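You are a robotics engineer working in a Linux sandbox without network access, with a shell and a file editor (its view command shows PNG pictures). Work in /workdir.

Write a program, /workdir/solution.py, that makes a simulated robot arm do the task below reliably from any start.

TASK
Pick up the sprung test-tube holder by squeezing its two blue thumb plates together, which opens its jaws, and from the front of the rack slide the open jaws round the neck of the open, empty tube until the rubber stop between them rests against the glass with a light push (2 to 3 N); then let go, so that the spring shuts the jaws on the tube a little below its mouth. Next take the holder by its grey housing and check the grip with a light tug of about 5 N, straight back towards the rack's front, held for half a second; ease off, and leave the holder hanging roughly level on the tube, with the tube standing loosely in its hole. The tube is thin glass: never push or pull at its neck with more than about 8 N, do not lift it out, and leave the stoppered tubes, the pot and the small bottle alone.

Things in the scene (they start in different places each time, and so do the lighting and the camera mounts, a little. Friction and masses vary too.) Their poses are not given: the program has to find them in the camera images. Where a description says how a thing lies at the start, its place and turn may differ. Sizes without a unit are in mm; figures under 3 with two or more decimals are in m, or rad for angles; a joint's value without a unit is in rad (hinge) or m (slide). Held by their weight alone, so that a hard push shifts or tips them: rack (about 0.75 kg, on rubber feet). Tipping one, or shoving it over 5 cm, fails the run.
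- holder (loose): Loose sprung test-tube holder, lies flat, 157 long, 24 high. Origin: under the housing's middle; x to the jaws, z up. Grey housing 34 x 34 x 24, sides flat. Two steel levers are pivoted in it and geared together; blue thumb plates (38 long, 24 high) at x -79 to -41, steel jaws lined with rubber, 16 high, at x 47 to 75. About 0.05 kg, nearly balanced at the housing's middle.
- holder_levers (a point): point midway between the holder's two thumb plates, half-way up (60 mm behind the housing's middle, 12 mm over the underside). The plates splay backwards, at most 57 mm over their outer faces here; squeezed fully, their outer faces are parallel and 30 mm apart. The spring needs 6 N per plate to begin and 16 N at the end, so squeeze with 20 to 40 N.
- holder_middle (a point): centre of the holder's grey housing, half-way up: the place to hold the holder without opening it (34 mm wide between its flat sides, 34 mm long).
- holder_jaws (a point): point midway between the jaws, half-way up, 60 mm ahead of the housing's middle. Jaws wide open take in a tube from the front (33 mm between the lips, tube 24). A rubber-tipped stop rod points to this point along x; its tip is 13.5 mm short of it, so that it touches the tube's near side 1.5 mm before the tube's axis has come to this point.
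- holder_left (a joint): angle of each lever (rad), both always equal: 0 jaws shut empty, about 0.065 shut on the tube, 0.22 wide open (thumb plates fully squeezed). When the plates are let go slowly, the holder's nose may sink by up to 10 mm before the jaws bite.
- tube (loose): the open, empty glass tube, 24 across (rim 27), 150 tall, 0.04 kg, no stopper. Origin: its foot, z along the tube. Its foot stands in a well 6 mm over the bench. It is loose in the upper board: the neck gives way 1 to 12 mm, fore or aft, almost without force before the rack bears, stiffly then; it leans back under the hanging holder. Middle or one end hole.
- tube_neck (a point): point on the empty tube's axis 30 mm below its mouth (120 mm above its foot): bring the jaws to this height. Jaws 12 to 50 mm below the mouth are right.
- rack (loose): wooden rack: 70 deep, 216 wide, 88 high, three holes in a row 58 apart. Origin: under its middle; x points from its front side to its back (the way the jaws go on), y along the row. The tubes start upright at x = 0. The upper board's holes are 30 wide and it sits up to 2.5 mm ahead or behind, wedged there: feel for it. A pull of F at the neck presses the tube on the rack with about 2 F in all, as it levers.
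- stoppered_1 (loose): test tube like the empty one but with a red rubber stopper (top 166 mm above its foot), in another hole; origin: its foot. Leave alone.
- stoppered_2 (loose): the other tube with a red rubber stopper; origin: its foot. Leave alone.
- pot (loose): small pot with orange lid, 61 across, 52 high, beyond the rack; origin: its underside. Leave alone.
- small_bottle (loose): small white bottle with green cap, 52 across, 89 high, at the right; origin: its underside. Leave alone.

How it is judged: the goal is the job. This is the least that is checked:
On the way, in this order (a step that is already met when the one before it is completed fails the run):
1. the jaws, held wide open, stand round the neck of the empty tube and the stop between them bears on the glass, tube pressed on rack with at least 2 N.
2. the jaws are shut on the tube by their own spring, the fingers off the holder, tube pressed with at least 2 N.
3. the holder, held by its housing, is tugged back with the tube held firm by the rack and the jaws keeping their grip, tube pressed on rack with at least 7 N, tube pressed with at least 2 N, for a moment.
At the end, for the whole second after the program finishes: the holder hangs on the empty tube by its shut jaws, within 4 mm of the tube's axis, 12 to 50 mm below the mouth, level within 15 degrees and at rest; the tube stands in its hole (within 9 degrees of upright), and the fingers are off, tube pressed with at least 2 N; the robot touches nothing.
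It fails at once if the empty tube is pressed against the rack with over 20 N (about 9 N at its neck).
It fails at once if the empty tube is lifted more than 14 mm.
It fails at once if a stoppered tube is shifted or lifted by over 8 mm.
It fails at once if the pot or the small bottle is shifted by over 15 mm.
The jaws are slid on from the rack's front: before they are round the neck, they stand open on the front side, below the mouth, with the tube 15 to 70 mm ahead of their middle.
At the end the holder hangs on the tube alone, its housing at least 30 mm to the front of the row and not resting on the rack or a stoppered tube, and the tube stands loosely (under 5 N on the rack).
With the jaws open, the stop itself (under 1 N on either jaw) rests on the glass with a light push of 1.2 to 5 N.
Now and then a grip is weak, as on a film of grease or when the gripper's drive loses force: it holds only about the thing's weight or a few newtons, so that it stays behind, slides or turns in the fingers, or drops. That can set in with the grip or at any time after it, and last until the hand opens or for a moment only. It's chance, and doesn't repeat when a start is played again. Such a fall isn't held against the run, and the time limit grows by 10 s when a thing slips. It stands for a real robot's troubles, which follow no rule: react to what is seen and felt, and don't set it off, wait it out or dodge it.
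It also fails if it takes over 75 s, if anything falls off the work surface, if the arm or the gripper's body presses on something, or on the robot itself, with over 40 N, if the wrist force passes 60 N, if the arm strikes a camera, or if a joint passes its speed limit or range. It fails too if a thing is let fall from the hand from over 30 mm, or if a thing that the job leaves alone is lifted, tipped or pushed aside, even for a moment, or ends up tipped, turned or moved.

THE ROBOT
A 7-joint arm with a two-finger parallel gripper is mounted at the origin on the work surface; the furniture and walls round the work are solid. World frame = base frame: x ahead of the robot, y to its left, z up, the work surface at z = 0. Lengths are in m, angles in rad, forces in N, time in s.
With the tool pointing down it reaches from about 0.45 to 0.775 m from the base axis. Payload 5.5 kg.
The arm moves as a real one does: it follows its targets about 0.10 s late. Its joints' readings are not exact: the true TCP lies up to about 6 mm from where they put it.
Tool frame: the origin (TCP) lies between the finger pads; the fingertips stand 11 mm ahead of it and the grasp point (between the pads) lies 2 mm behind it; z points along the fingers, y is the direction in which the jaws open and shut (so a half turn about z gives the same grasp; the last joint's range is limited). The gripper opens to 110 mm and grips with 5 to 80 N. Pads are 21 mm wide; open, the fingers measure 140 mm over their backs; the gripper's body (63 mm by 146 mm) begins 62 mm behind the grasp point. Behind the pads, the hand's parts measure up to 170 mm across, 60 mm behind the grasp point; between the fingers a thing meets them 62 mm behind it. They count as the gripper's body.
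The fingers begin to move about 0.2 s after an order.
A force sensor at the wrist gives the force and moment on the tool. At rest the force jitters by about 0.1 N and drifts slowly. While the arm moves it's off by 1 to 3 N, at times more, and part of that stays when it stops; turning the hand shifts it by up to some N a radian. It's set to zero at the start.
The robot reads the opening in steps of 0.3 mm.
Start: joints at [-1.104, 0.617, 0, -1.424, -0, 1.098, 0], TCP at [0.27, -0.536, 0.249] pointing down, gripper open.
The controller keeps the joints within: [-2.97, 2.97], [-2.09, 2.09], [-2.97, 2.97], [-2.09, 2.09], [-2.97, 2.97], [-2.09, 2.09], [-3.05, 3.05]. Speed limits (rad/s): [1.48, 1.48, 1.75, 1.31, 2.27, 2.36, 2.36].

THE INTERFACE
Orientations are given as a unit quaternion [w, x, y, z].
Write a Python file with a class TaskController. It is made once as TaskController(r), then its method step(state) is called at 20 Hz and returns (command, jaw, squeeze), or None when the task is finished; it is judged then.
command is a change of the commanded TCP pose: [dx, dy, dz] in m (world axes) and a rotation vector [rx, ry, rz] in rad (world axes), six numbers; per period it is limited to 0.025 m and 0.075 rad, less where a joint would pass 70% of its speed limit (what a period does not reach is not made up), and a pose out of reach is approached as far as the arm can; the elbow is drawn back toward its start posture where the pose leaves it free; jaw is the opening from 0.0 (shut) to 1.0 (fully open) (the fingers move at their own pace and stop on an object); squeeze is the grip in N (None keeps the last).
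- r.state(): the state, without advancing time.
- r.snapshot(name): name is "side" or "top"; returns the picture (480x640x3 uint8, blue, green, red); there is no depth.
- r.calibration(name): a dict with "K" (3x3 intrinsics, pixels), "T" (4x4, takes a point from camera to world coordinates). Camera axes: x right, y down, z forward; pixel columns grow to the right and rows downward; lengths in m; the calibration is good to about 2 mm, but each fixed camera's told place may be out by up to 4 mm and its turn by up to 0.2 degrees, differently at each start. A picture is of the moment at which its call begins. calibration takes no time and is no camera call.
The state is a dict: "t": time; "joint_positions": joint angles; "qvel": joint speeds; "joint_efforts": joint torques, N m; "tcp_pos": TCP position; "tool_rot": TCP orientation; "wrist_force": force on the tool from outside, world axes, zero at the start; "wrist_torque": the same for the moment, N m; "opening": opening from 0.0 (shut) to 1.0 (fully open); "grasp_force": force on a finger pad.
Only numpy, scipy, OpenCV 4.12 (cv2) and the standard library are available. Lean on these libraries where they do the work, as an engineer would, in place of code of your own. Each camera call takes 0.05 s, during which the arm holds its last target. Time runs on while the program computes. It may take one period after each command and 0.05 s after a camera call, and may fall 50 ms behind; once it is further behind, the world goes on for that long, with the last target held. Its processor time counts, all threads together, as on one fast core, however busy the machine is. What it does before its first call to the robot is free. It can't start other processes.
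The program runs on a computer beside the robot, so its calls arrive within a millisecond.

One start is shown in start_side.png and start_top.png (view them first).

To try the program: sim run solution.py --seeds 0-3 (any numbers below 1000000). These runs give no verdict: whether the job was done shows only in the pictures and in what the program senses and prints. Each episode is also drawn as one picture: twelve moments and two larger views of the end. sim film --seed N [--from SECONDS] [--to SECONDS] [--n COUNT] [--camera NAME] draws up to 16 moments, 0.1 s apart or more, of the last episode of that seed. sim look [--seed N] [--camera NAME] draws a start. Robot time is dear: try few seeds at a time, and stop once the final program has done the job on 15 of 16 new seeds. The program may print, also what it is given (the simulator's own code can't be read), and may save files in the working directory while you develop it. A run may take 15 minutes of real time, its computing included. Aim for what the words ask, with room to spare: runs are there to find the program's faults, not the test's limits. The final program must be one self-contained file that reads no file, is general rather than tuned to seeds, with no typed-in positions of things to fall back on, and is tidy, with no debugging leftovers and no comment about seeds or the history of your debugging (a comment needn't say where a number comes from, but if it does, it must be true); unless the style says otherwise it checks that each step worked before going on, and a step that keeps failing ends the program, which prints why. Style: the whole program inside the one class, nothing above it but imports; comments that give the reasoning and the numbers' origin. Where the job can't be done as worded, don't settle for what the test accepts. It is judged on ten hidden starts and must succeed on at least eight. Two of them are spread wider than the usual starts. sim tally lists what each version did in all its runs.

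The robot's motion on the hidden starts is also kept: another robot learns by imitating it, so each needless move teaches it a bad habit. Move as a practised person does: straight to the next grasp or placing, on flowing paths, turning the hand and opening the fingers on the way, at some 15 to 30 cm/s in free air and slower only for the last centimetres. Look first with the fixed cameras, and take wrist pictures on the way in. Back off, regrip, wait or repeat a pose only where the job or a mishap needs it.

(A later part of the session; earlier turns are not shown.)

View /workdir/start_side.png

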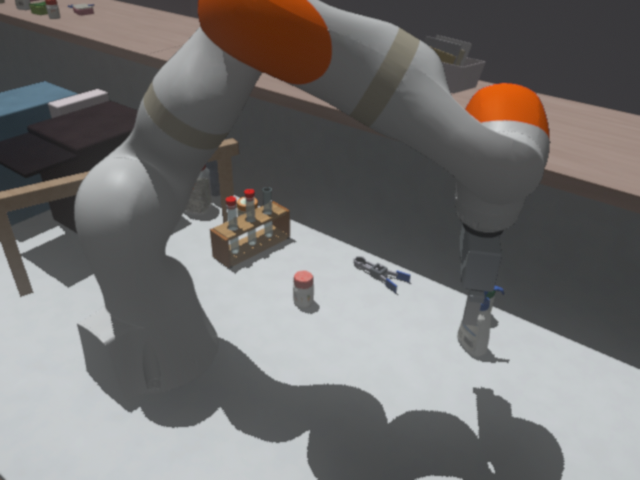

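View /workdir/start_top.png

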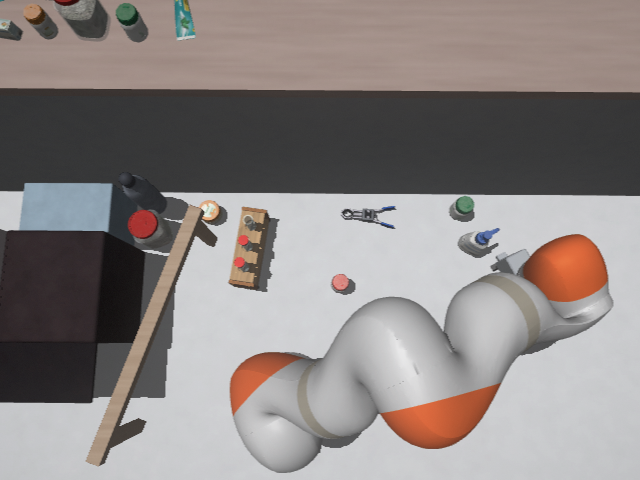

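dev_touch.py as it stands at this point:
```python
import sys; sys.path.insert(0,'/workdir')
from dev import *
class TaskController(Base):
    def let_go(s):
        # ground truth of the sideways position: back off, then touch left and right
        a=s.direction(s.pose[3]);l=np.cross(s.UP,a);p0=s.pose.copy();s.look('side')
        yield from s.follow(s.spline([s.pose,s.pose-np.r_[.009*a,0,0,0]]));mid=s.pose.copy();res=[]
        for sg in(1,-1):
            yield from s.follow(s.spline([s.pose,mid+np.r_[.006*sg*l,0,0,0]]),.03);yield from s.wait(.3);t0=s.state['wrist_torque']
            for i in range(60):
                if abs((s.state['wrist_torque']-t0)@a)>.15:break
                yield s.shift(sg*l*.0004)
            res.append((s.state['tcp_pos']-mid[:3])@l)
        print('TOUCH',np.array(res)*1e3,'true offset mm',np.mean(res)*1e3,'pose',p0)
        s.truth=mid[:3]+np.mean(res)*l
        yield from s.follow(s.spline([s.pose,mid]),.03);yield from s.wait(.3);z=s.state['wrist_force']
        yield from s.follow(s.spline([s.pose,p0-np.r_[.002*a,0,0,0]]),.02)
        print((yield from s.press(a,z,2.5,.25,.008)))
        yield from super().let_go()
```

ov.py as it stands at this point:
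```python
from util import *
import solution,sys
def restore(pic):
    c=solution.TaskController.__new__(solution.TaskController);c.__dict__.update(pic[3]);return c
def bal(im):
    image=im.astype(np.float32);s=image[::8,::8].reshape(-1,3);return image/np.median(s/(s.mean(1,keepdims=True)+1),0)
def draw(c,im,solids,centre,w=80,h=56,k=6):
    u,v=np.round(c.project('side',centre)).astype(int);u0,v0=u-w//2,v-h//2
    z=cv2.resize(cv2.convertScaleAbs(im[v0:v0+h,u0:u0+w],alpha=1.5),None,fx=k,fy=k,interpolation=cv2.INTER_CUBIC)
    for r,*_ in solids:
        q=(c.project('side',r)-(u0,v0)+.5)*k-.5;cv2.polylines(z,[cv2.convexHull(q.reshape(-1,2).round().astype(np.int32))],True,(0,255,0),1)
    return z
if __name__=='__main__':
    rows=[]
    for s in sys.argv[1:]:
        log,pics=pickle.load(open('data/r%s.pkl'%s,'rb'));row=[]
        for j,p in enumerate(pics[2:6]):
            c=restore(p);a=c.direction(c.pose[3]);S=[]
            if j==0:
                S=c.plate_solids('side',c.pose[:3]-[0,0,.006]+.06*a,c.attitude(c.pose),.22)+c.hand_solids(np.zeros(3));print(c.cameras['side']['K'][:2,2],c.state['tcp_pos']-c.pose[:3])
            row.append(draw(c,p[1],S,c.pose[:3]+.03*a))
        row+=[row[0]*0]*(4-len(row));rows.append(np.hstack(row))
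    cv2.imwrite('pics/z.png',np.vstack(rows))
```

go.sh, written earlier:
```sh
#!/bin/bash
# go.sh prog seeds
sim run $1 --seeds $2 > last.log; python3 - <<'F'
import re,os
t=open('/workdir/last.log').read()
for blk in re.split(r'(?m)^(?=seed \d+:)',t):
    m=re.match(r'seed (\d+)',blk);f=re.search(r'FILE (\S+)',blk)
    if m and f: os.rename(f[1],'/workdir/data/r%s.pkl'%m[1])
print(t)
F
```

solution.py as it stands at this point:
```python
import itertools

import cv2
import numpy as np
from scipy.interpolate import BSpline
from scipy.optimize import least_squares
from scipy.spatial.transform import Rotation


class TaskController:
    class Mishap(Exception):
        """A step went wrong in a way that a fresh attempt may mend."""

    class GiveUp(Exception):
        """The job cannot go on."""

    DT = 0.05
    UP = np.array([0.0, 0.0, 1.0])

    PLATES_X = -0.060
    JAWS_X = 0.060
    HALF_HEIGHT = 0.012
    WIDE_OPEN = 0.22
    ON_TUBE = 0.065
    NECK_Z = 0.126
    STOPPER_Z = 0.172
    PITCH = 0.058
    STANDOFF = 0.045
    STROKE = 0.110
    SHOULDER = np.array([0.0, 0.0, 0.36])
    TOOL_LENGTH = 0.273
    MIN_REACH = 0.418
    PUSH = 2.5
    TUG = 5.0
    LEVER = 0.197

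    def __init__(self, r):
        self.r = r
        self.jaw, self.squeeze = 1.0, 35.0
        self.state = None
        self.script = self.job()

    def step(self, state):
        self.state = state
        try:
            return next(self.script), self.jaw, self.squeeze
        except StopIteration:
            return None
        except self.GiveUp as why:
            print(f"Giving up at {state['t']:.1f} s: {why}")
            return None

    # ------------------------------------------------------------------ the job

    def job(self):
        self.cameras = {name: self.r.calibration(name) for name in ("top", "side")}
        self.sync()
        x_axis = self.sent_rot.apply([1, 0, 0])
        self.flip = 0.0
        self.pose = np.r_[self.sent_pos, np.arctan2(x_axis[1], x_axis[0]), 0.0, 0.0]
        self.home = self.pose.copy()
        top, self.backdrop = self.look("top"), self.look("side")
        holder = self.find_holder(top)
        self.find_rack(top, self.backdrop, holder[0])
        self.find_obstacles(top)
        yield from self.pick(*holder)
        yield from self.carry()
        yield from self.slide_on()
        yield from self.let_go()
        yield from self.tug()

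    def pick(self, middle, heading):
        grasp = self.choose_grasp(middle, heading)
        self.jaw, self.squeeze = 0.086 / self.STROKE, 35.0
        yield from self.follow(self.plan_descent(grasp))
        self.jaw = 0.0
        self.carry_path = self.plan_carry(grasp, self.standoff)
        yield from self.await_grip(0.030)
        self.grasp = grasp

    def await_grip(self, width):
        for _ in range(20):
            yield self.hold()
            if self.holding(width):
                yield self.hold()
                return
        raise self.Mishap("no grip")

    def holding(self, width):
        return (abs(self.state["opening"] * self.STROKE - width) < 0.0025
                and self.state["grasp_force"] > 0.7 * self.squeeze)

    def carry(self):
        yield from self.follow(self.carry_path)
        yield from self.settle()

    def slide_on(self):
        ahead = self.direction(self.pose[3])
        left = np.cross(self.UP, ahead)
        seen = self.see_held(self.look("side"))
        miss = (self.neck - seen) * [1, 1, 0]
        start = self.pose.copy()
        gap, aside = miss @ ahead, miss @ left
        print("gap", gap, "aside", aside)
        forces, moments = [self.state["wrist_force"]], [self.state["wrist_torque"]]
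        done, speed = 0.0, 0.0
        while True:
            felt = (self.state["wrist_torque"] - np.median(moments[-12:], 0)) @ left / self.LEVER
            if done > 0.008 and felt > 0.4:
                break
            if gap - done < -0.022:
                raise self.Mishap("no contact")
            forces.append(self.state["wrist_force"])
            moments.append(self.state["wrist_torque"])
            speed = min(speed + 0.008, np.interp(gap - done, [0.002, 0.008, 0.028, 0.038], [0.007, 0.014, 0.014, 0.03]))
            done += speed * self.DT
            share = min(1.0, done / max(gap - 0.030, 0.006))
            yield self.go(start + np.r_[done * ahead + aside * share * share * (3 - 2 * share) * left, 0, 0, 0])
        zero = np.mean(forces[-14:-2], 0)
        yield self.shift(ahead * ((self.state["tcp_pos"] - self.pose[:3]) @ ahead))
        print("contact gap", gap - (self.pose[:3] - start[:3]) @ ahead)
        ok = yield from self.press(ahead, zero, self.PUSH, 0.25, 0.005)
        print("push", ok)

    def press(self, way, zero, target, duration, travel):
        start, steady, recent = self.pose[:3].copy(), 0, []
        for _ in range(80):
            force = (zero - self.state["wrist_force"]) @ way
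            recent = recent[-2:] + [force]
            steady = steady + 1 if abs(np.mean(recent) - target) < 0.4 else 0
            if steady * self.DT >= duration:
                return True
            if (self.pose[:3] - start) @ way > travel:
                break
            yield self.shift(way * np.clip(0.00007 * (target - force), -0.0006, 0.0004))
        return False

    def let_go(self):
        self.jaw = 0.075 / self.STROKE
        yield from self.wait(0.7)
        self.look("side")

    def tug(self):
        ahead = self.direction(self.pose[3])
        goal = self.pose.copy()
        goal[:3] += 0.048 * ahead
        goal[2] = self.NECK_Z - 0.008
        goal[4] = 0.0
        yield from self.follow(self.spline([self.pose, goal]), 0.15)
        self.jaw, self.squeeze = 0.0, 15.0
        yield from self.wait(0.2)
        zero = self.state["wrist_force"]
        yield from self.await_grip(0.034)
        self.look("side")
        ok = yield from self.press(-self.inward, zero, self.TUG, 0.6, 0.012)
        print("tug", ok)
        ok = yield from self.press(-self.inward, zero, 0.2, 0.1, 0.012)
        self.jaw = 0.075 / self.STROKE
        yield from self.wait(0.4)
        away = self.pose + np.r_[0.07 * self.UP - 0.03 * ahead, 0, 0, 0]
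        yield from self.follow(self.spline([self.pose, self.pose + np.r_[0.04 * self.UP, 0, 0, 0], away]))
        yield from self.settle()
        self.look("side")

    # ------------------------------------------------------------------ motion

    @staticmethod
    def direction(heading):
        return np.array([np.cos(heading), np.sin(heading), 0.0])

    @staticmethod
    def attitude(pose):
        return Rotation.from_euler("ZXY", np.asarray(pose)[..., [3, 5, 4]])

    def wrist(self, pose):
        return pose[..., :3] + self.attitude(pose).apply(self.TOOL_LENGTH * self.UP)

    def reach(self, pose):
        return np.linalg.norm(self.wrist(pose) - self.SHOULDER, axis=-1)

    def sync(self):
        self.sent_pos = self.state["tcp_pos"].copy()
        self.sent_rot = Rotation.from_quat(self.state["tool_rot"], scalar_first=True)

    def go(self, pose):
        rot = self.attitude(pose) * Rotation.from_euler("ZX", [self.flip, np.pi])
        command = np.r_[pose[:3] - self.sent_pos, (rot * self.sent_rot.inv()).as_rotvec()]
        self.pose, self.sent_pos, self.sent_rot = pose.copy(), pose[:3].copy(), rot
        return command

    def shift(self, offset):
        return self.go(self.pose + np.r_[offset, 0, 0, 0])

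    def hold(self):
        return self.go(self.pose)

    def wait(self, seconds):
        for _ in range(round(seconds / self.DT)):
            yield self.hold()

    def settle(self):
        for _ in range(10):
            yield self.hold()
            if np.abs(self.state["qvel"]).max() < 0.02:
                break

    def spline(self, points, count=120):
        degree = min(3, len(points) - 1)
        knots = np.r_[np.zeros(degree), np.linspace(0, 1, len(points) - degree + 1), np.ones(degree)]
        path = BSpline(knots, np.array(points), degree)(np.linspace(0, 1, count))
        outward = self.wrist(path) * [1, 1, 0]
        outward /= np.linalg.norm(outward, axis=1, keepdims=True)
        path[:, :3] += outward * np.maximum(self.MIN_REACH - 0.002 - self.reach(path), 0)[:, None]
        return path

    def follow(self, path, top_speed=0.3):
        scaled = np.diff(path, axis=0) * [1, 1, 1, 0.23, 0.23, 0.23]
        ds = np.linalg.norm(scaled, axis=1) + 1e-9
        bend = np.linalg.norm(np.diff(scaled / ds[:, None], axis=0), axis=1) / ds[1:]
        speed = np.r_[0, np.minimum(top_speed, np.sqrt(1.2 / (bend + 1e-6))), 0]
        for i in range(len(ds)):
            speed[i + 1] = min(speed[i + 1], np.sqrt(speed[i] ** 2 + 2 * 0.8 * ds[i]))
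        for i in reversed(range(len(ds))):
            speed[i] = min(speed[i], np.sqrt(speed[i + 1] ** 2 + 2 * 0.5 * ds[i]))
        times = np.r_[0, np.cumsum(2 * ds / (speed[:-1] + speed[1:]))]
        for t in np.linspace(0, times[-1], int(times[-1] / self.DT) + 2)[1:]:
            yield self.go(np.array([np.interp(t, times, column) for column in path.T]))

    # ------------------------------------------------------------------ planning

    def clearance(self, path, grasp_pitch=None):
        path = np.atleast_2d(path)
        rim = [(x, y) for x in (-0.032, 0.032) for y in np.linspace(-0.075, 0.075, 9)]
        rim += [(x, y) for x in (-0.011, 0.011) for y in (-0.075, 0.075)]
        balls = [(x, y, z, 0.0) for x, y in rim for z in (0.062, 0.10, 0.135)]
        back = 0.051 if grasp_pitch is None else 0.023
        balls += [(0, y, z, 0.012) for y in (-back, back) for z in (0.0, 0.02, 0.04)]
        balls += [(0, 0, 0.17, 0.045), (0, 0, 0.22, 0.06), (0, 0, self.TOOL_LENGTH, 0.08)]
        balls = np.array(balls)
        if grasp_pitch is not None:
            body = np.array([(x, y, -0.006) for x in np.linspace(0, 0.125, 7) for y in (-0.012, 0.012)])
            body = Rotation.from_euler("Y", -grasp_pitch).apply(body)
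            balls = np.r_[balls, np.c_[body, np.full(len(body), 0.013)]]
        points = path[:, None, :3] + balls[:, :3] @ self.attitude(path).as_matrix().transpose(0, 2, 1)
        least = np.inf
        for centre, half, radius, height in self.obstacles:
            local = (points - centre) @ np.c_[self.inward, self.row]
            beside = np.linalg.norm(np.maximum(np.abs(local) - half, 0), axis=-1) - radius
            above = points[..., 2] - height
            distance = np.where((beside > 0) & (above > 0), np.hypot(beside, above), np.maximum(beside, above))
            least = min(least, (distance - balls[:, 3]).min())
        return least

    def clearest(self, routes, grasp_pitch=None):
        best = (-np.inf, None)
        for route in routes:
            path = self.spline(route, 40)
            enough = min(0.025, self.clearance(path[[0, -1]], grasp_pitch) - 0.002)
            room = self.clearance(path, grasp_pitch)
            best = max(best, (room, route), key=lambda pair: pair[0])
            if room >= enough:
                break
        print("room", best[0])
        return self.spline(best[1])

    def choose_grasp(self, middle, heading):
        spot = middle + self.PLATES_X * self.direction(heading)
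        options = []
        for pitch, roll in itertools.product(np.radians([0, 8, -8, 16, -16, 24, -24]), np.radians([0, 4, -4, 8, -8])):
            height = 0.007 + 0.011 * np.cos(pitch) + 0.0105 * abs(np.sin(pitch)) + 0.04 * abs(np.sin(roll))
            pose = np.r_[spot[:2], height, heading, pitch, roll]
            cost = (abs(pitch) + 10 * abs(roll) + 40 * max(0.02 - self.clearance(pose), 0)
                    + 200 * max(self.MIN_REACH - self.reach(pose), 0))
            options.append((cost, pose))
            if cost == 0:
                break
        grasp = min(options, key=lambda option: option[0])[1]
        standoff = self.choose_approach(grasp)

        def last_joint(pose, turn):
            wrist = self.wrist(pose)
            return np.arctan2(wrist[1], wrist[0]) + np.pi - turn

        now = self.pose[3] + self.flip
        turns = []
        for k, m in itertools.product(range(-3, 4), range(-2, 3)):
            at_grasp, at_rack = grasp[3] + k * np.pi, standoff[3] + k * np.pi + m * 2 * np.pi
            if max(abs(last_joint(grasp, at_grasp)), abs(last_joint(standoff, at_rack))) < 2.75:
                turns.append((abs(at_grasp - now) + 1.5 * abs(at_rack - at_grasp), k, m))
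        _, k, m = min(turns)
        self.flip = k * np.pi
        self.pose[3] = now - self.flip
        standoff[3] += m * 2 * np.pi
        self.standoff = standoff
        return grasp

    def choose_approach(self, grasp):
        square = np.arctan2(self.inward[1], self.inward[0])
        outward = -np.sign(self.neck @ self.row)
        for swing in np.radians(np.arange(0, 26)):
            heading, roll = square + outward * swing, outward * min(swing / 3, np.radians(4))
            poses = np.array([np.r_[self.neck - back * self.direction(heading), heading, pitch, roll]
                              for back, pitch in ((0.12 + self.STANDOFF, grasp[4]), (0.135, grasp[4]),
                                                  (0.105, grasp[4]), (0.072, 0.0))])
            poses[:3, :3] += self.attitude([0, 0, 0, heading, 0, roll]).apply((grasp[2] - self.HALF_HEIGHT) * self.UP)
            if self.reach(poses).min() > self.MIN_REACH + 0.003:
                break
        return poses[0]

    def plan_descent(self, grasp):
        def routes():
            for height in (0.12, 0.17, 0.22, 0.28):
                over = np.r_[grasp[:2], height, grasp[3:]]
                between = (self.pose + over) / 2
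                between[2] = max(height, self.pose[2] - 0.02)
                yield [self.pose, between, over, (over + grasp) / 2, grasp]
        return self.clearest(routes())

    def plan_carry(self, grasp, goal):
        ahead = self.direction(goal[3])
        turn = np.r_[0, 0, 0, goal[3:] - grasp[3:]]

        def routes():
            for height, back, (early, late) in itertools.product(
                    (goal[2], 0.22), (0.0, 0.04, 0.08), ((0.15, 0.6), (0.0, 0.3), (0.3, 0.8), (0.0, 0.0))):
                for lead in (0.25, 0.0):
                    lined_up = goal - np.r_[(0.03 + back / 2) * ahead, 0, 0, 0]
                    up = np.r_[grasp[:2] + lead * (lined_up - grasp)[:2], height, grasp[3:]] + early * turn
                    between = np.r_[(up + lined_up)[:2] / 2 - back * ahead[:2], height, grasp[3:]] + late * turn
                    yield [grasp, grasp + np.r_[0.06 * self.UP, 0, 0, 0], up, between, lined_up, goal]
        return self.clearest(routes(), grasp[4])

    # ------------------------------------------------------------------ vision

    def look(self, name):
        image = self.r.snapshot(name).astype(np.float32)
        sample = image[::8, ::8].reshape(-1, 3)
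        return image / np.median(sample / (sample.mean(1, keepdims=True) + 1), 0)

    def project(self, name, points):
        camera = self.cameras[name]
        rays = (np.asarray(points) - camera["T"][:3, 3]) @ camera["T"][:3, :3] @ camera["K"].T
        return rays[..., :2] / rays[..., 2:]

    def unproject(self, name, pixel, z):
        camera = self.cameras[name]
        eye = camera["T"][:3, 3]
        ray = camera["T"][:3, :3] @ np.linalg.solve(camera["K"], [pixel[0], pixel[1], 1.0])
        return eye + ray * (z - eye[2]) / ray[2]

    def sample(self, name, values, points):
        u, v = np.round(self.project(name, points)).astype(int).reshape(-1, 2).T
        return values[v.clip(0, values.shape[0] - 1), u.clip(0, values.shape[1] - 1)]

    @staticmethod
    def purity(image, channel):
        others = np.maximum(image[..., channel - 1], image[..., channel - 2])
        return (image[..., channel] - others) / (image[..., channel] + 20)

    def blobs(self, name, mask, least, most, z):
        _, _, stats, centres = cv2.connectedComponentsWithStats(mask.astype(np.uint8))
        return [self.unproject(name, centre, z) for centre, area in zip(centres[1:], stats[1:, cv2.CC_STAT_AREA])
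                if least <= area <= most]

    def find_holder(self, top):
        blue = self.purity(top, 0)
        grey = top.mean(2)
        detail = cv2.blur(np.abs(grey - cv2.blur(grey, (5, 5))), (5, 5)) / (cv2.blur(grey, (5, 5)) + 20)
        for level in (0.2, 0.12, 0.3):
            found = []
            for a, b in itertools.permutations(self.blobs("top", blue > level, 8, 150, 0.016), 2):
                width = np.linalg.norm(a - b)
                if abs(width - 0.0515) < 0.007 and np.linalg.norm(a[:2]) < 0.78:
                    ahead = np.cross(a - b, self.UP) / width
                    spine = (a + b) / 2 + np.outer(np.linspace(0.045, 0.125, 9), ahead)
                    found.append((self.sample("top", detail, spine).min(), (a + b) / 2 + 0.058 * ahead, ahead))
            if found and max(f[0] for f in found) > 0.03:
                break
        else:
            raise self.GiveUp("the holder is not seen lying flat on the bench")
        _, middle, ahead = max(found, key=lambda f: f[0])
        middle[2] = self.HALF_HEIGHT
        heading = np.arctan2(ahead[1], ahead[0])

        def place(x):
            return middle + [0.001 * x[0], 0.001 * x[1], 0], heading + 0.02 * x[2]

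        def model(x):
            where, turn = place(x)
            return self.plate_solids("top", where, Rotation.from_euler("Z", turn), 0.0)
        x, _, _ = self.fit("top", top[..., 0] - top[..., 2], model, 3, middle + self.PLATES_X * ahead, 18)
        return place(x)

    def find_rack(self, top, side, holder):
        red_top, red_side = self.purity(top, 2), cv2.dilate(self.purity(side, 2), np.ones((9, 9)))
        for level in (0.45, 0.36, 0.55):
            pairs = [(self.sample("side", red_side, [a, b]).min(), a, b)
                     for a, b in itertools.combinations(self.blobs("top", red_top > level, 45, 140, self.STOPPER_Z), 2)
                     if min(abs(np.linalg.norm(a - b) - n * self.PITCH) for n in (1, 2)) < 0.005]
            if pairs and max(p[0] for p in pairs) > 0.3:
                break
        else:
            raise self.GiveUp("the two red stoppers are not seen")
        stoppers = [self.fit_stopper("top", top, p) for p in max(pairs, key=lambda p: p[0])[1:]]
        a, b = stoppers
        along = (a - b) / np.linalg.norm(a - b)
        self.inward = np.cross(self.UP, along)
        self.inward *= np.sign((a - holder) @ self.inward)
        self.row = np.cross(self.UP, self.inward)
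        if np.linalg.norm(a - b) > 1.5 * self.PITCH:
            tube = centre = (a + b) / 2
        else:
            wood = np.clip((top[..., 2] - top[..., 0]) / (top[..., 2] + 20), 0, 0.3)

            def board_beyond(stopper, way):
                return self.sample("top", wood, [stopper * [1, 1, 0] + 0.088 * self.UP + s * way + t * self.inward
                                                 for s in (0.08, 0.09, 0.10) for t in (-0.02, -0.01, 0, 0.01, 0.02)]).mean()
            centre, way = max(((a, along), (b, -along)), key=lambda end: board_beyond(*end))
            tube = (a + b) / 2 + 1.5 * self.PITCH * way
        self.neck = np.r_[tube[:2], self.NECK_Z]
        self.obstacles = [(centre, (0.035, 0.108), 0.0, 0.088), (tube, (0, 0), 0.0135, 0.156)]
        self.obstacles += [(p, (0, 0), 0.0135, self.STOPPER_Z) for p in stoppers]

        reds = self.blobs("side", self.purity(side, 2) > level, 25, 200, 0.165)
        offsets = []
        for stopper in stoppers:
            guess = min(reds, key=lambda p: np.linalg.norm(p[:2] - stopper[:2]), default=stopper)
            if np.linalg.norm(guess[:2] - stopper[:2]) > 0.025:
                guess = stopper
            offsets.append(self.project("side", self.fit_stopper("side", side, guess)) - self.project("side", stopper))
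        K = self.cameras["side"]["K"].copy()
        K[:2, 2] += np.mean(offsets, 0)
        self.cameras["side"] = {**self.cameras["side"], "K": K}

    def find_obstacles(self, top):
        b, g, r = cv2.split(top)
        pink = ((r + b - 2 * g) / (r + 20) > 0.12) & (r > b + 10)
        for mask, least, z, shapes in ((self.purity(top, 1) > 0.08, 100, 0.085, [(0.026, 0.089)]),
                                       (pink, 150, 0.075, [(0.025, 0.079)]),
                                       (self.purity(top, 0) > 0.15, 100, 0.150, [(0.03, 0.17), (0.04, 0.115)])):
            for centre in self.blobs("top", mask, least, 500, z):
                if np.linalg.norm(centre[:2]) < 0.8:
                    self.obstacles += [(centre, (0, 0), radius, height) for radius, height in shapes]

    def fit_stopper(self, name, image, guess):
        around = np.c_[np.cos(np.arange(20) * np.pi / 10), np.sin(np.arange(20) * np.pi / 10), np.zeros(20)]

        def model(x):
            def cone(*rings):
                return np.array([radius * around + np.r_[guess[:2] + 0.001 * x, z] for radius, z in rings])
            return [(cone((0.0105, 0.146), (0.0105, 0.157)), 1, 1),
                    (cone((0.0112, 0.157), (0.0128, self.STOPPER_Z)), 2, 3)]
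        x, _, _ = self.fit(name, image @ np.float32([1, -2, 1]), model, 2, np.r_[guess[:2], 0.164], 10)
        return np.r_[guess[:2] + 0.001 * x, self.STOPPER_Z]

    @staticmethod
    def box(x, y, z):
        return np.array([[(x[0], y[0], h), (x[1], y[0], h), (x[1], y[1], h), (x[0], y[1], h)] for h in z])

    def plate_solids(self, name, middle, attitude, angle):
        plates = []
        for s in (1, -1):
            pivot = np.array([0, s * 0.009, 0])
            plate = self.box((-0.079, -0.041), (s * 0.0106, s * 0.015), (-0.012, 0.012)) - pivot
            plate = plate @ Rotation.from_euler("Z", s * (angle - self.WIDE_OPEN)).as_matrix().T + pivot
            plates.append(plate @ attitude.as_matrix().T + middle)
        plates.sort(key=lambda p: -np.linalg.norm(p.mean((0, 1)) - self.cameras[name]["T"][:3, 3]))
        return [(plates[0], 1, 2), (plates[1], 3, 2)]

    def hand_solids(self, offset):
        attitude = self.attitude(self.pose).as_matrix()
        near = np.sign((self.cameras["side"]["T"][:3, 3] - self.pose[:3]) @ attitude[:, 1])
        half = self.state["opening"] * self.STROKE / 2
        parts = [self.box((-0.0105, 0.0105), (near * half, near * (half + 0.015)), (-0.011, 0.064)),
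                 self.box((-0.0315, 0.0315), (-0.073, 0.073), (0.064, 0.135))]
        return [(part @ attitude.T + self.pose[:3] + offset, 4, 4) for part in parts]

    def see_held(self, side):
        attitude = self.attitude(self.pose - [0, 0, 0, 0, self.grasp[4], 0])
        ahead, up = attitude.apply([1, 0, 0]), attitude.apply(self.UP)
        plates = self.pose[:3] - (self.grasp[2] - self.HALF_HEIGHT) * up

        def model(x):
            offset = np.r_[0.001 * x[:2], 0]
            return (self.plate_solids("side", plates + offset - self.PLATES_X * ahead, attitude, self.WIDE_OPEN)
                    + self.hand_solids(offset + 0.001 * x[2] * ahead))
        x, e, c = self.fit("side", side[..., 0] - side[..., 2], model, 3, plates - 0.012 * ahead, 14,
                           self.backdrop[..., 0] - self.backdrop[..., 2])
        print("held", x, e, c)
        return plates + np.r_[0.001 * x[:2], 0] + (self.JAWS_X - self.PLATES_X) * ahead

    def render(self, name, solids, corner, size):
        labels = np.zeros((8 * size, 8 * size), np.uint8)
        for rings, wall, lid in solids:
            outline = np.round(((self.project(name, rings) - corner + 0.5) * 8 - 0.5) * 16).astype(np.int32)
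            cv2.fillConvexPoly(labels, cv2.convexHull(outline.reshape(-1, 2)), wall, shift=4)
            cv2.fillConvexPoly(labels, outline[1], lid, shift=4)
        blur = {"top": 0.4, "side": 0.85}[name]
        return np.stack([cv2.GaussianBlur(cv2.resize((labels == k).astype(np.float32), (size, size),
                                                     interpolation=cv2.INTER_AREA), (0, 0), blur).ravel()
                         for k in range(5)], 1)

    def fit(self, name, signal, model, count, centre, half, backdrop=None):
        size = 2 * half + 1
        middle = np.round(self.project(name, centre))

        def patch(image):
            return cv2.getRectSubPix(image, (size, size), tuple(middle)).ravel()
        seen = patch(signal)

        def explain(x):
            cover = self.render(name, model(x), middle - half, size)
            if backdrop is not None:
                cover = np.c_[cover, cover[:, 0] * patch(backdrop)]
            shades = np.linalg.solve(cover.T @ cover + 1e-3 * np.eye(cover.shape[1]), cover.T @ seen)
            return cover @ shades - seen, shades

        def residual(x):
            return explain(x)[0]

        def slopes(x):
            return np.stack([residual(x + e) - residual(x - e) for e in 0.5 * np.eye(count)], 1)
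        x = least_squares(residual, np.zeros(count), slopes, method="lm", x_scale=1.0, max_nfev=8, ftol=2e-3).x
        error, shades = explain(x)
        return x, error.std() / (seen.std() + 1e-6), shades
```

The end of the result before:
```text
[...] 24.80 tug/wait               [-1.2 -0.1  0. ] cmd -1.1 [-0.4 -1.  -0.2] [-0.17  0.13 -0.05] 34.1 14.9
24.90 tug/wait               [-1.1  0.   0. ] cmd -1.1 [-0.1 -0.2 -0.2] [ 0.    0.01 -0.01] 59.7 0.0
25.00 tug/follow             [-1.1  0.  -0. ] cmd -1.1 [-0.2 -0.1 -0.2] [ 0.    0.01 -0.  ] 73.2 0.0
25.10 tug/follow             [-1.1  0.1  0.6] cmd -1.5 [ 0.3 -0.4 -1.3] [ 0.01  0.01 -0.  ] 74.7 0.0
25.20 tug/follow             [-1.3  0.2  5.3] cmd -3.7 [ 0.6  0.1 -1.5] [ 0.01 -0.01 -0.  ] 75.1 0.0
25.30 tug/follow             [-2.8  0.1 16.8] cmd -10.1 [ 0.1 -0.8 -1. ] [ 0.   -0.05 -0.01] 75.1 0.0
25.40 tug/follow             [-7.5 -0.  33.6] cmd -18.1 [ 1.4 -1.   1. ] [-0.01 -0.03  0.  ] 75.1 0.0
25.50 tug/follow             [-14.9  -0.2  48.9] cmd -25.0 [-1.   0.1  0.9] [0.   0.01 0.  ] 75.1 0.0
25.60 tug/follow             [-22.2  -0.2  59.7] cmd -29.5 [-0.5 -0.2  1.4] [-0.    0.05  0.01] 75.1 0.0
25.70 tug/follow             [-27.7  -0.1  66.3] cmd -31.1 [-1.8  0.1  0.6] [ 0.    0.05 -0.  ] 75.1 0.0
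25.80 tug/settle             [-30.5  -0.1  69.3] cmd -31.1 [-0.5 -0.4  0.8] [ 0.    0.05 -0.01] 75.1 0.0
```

```bash
cd /workdir; python3 - <<'E'
s=open('solution.py').read()
s=s.replace("spot = middle + self.PLATES_X * self.direction(heading)","spot = middle + (self.PLATES_X + 0.003) * self.direction(heading)")
open('solution.py','w').write(s)
E
cat > dev2.py <<'E'
import sys; sys.path.insert(0,'/workdir')
from dev_touch import *
import dev_touch
class TaskController(dev_touch.TaskController):
    def carry(s):
        s.look('side')
        yield from super().carry()
        p=s.pose.copy();a=s.direction(p[3]);s.look('top');s.look('side')
        yield from s.follow(s.spline([p,p+np.r_[-.02*a,0,-.55,0]]));yield from s.settle();s.look('top');s.look('side')
        yield from s.follow(s.spline([s.pose,p]));yield from s.settle();yield from s.wait(.2)
    def see_held(s,side):
        j=super().see_held(side);n=s.pose[:3]+.117*s.direction(s.pose[3]);d=j-n
        return n+np.clip(d*.6,-.008,.008)
    def tug(s):
        ahead = s.direction(s.pose[3]);goal = s.pose.copy();goal[:3] += 0.046 * ahead;goal[:3]+=np.cross(s.UP,ahead)*((s.truth-s.pose[:3])@np.cross(s.UP,ahead));goal[2] = s.NECK_Z - 0.008;goal[4] = 0.0
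        yield from s.follow(s.spline([s.pose, goal]), 0.15)
        s.jaw, s.squeeze = 0.0, 50.0
        yield from s.wait(0.2);zero=s.state['wrist_force'];z2=s.state['wrist_torque']
        yield from s.await_grip(0.034)
        def stop():
            im=s.look('side');return np.array([s.project('side',s.fit_stopper('side',im,o[0]))-s.project('side',o[0]) for o in s.obstacles[2:4]]).ravel().round(2)
        B=np.array([ahead,np.cross(s.UP,ahead),s.UP]);p0=s.pose[:3].copy()
        for k in range(16):
            yield from s.wait(.25);F=B@(s.state['wrist_force']-zero)
            print('%.1f'%((s.state['tcp_pos']-p0)@ahead*1e3),F.round(1),(B@(s.state['wrist_torque']-z2)).round(2),stop())
            if F[0]>4.8:break
            yield s.shift(-ahead*.0004)
        yield from s.press(-s.inward, zero, 0.2, 0.1, 0.012)
        s.jaw = 0.075 / s.STROKE
        yield from s.wait(0.5);print(stop())
        yield from s.follow(s.spline([s.pose, s.pose + np.r_[0.08 * s.UP, 0, 0, 0]]));yield from s.settle();s.look('side')
E
./go.sh dev2.py 3-5
```

```text
seed 3: ran (31.2 s)
  peaks (forces smoothed over 0.04 s; joint_speed as a share of its limit): {'wrist_N': 4.33, 'joint_speed': 0.59}
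  printed:
    room 0.039466830900635186
    FILE /workdir/data/e_2067.pkl
    room 0.015261226035642157
    held [ 5.616  3.087 -0.227] 0.19338576269713717 [ 0.197 51.074 27.48  42.396 -0.106  0.252]
    gap 0.044520522565374705 aside 0.0034590359616366766
    contact gap -0.009580587818628528
    push True
    TOUCH [  8.02  -20.421] true offset mm -6.200414018967273 pose [ 0.481 -0.087  0.132  1.621  0.     0.   ]
    True
    -0.0 [-0.   0.1 -0.3] [-0.01  0.04 -0.  ] [-0.38 -0.59 -0.01  0.22]
    -0.3 [ 0.9 -0.1 -0.5] [-0.   -0.13 -0.01] [-0.37 -0.59  0.02  0.1 ]
    -0.7 [ 2.4 -0.  -0.6] [ 0.   -0.43 -0.01] [-0.35 -0.61  0.09  0.2 ]
    -1.0 [ 2.8  0.1 -0.4] [ 0.01 -0.53 -0.01] [-0.19 -0.61  0.12  0.11]
    -1.4 [ 3.  -0.1 -0.1] [ 0.01 -0.57 -0.01] [ 0.05 -0.52  0.45  0.22]
    -1.8 [3.2 0.  0.3] [ 0.02 -0.62 -0.01] [ 0.18 -0.5   0.62  0.2 ]
    -2.2 [ 3.3 -0.2  0.2] [ 0.02 -0.66 -0.01] [ 0.22 -0.49  0.83  0.27]
    -2.6 [ 3.5 -0.3  0.5] [ 0.03 -0.71 -0.  ] [ 0.41 -0.47  0.9   0.2 ]
    -3.0 [ 3.7 -0.1  0.6] [ 0.05 -0.76 -0.01] [ 0.62 -0.45  0.99  0.23]
    -3.4 [3.7 0.  1. ] [ 0.07 -0.75  0.  ] [ 0.85 -0.4   1.14  0.3 ]
    -3.8 [3.8 0.1 1.2] [ 0.07 -0.8   0.  ] [ 1.13 -0.38  1.37  0.36]
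    -4.2 [4.  0.2 1.3] [ 0.07 -0.83  0.  ] [ 1.35 -0.35  1.61  0.41]
    -4.6 [4.1 0.2 1.4] [ 0.08 -0.87 -0.  ] [ 1.49 -0.31  1.86  0.43]
    -5.0 [4.  0.2 1.7] [ 0.08 -0.87  0.  ] [ 1.5  -0.25  1.89  0.55]
    -5.4 [4.2 0.2 1.9] [ 0.1  -0.91  0.01] [ 1.68 -0.2   2.02  0.51]
    -5.7 [4.3 0.2 2.1] [ 0.11 -0.95  0.01] [ 1.87 -0.13  2.22  0.6 ]
    [-0.38 -0.61  0.04  0.21]
    FILE /workdir/data/e_2067.pkl
seed 4: ran (33.15 s)
  peaks (forces smoothed over 0.04 s; joint_speed as a share of its limit): {'wrist_N': 4.78, 'joint_speed': 0.69}
  printed:
    room 0.07427171123572078
    FILE /workdir/data/e_2069.pkl
    room 0.01526122603564217
    held [ 3.459 12.5   -6.31 ] 0.26121751076693045 [-0.653 38.238  9.284 35.008 -1.383  0.671]
    gap 0.039645521212637126 aside 0.0006067399892183144
    contact gap -0.0064218875073024095
    push True
    TOUCH [  6.181 -22.616] true offset mm -8.21763719503309 pose [ 0.407 -0.1    0.132  1.342  0.     0.   ]
    True
    0.3 [ 0.4  0.2 -0.7] [ 0.05 -0.04  0.01] [-0.13  0.37  0.28  0.08]
    -0.1 [ 2.   0.5 -0.6] [ 0.11 -0.37  0.02] [ 0.12  1.86 -0.1  -0.  ]
    -0.4 [ 2.6  0.6 -0.5] [ 0.11 -0.48  0.03] [-0.33  0.97  0.66  0.13]
    -0.8 [ 2.9  0.8 -0.5] [ 0.13 -0.54  0.03] [-0.47  0.25  0.3   0.08]
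    -1.2 [3.  0.8 0.1] [ 0.16 -0.6   0.04] [0.5  0.36 0.4  0.04]
    -1.6 [3.1 0.8 0.2] [ 0.17 -0.64  0.04] [ 0.07 -0.97  0.67  0.42]
    -2.0 [3.3 0.9 0.3] [ 0.18 -0.68  0.04] [-1.99  2.29  1.02  0.34]
    -2.4 [3.4 1.3 0.6] [ 0.19 -0.74  0.05] [1.3  0.45 0.84 0.34]
    -2.8 [3.4 1.  0.8] [ 0.2  -0.75  0.04] [ 0.46 -0.2   1.05  0.45]
    -3.2 [3.7 0.9 1.2] [ 0.22 -0.81  0.04] [0.45 0.76 1.33 0.47]
    -3.6 [3.8 1.2 0.9] [ 0.22 -0.85  0.05] [ 4.14 -0.91  1.39  0.61]
    -4.0 [4.  1.3 1.2] [ 0.23 -0.9   0.05] [ 0.25 -0.47  1.45  0.53]
    -4.4 [3.9 1.2 1.5] [ 0.24 -0.93  0.06] [-1.15  0.06  1.49  0.59]
    -4.8 [4.1 1.1 2.1] [ 0.23 -0.95  0.06] [-0.27  0.66  1.6   0.69]
    -5.2 [4.1 1.2 2. ] [ 0.24 -1.    0.06] [ 0.48 -2.05  1.83  0.83]
    -5.6 [3.8 1.3 2.2] [ 0.25 -0.96  0.06] [0.94 0.09 1.98 0.86]
    [-2.42  1.6   0.14  0.07]
    FILE /workdir/data/e_2069.pkl
seed 5: ran (31.0 s, 0.05 s of it while the program computed)
  peaks (forces smoothed over 0.04 s; joint_speed as a share of its limit): {'wrist_N': 4.7, 'joint_speed': 0.7}
  printed:
    room 0.02987452923582686
    FILE /workdir/data/e_2072.pkl
    room 0.01526122603564217
    held [-0.629  2.215 -2.315] 0.3143999548453319 [-1.299 47.455 67.598 39.431 -0.623  0.699]
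    gap 0.044922585537896964 aside -0.0005255176550387362
    contact gap -0.005120370019180635
    push True
    TOUCH [18.615 -9.778] true offset mm 4.418584961255908 pose [0.443 0.034 0.132 1.457 0.    0.   ]
    True
    0.2 [ 0.6 -0.6 -0.2] [-0.12 -0.1  -0.03] [-0.1   0.17 -0.02  0.  ]
    -0.1 [ 1.8 -1.  -0.4] [-0.18 -0.33 -0.06] [-0.07  0.19  0.    0.  ]
    -0.5 [ 2.4 -1.  -0.4] [-0.2  -0.44 -0.06] [0.04 0.23 0.08 0.12]
    -0.9 [ 2.4 -1.2 -0.2] [-0.21 -0.49 -0.06] [0.25 0.23 0.22 0.15]
    -1.3 [ 3.  -1.3 -0.3] [-0.21 -0.58 -0.05] [0.32 0.21 0.35 0.16]
    -1.7 [ 3.1 -1.  -0. ] [-0.21 -0.62 -0.05] [0.42 0.29 0.44 0.18]
    -2.1 [ 3.1 -1.   0.4] [-0.23 -0.63 -0.06] [0.51 0.33 0.49 0.18]
    -2.4 [ 3.2 -1.1  0.5] [-0.24 -0.7  -0.06] [0.64 0.36 0.57 0.19]
    -2.8 [ 3.3 -1.1  0.4] [-0.25 -0.75 -0.06] [0.75 0.4  0.74 0.24]
    -3.2 [ 3.5 -1.   0.8] [-0.23 -0.81 -0.06] [0.92 0.45 0.97 0.32]
    -3.6 [ 3.5 -1.3  1. ] [-0.26 -0.79 -0.07] [1.06 0.48 1.04 0.32]
    -4.0 [ 3.5 -1.2  1.1] [-0.26 -0.84 -0.07] [1.21 0.53 1.15 0.39]
    -4.4 [ 3.7 -1.2  1.2] [-0.27 -0.88 -0.07] [1.29 0.55 1.24 0.4 ]
    -4.8 [ 3.8 -1.1  1.7] [-0.26 -0.92 -0.06] [1.33 0.54 1.34 0.43]
    -5.2 [ 3.7 -1.3  1.9] [-0.25 -0.94 -0.06] [1.47 0.59 1.46 0.49]
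    -5.6 [ 4.1 -1.3  2. ] [-0.25 -0.99 -0.07] [1.54 0.71 1.63 0.62]
    [-0.09  0.22 -0.    0.  ]
    FILE /workdir/data/e_2072.pkl
seed 3 drawn, picture: /workdir/pics/film_75_3.png
seed 4 drawn, picture: /workdir/pics/film_75_4.png
seed 5 drawn, picture: /workdir/pics/film_75_5.png
3 run
```

```bash
cd /workdir; cat > ov4.py <<'E'
from ov import *
from scipy.spatial.transform import Rotation as Rot
def draw2(c,n,im,solids,centre,w,h,k):
    u,v=np.round(c.project(n,centre)).astype(int);u0,v0=u-w//2,v-h//2
    z=cv2.resize(cv2.convertScaleAbs(im[v0:v0+h,u0:u0+w],alpha=1.5 if n=='side' else 1),None,fx=k,fy=k,interpolation=cv2.INTER_CUBIC)
    for r,*_ in solids:
        q=(c.project(n,r)-(u0,v0)+.5)*k-.5;cv2.polylines(z,[cv2.convexHull(q.reshape(-1,2).round().astype(np.int32))],True,(0,255,0),1)
    return z
if __name__=='__main__':
  rows=[]
  for s in sys.argv[1:]:
    log,pics=pickle.load(open('data/r%s.pkl'%s,'rb'));row=[]
    for p in pics[3:7]:
        c=restore(p);A=c.attitude(c.pose);m=c.pose[:3]+A.apply([.06,0,-.006]);T=lambda B:(B@A.as_matrix().T+m,)
        S=c.plate_solids('side',m,A,.22)+[T(c.box((-.017,.017),(-.017,.017),(-.012,.012))),T(c.box((.06,.076),(-.0175,-.017),(-.008,.008))),T(c.box((.06,.076),(.017,.0175),(-.008,.008)))]
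        row.append(draw2(c,p[0],p[1],S,m,76,70,6))
    rows.append(np.hstack(row));print(c.state['joint_positions'],c.flip)
  cv2.imwrite('pics/z.png',np.vstack(rows))
E
python3 ov4.py 3 4 5
```

View /workdir/pics/z.png

```text
[-0.7408  0.8242  0.2797 -1.5662  0.2847  1.0968  0.8317] 0.0
[-1.2465  0.7674  0.718  -1.924   0.0171  0.8163 -1.9857] 3.141592653589793
[-0.9087  0.7143  0.6774 -1.9762  0.0999  0.6944 -1.8743] 3.141592653589793
```

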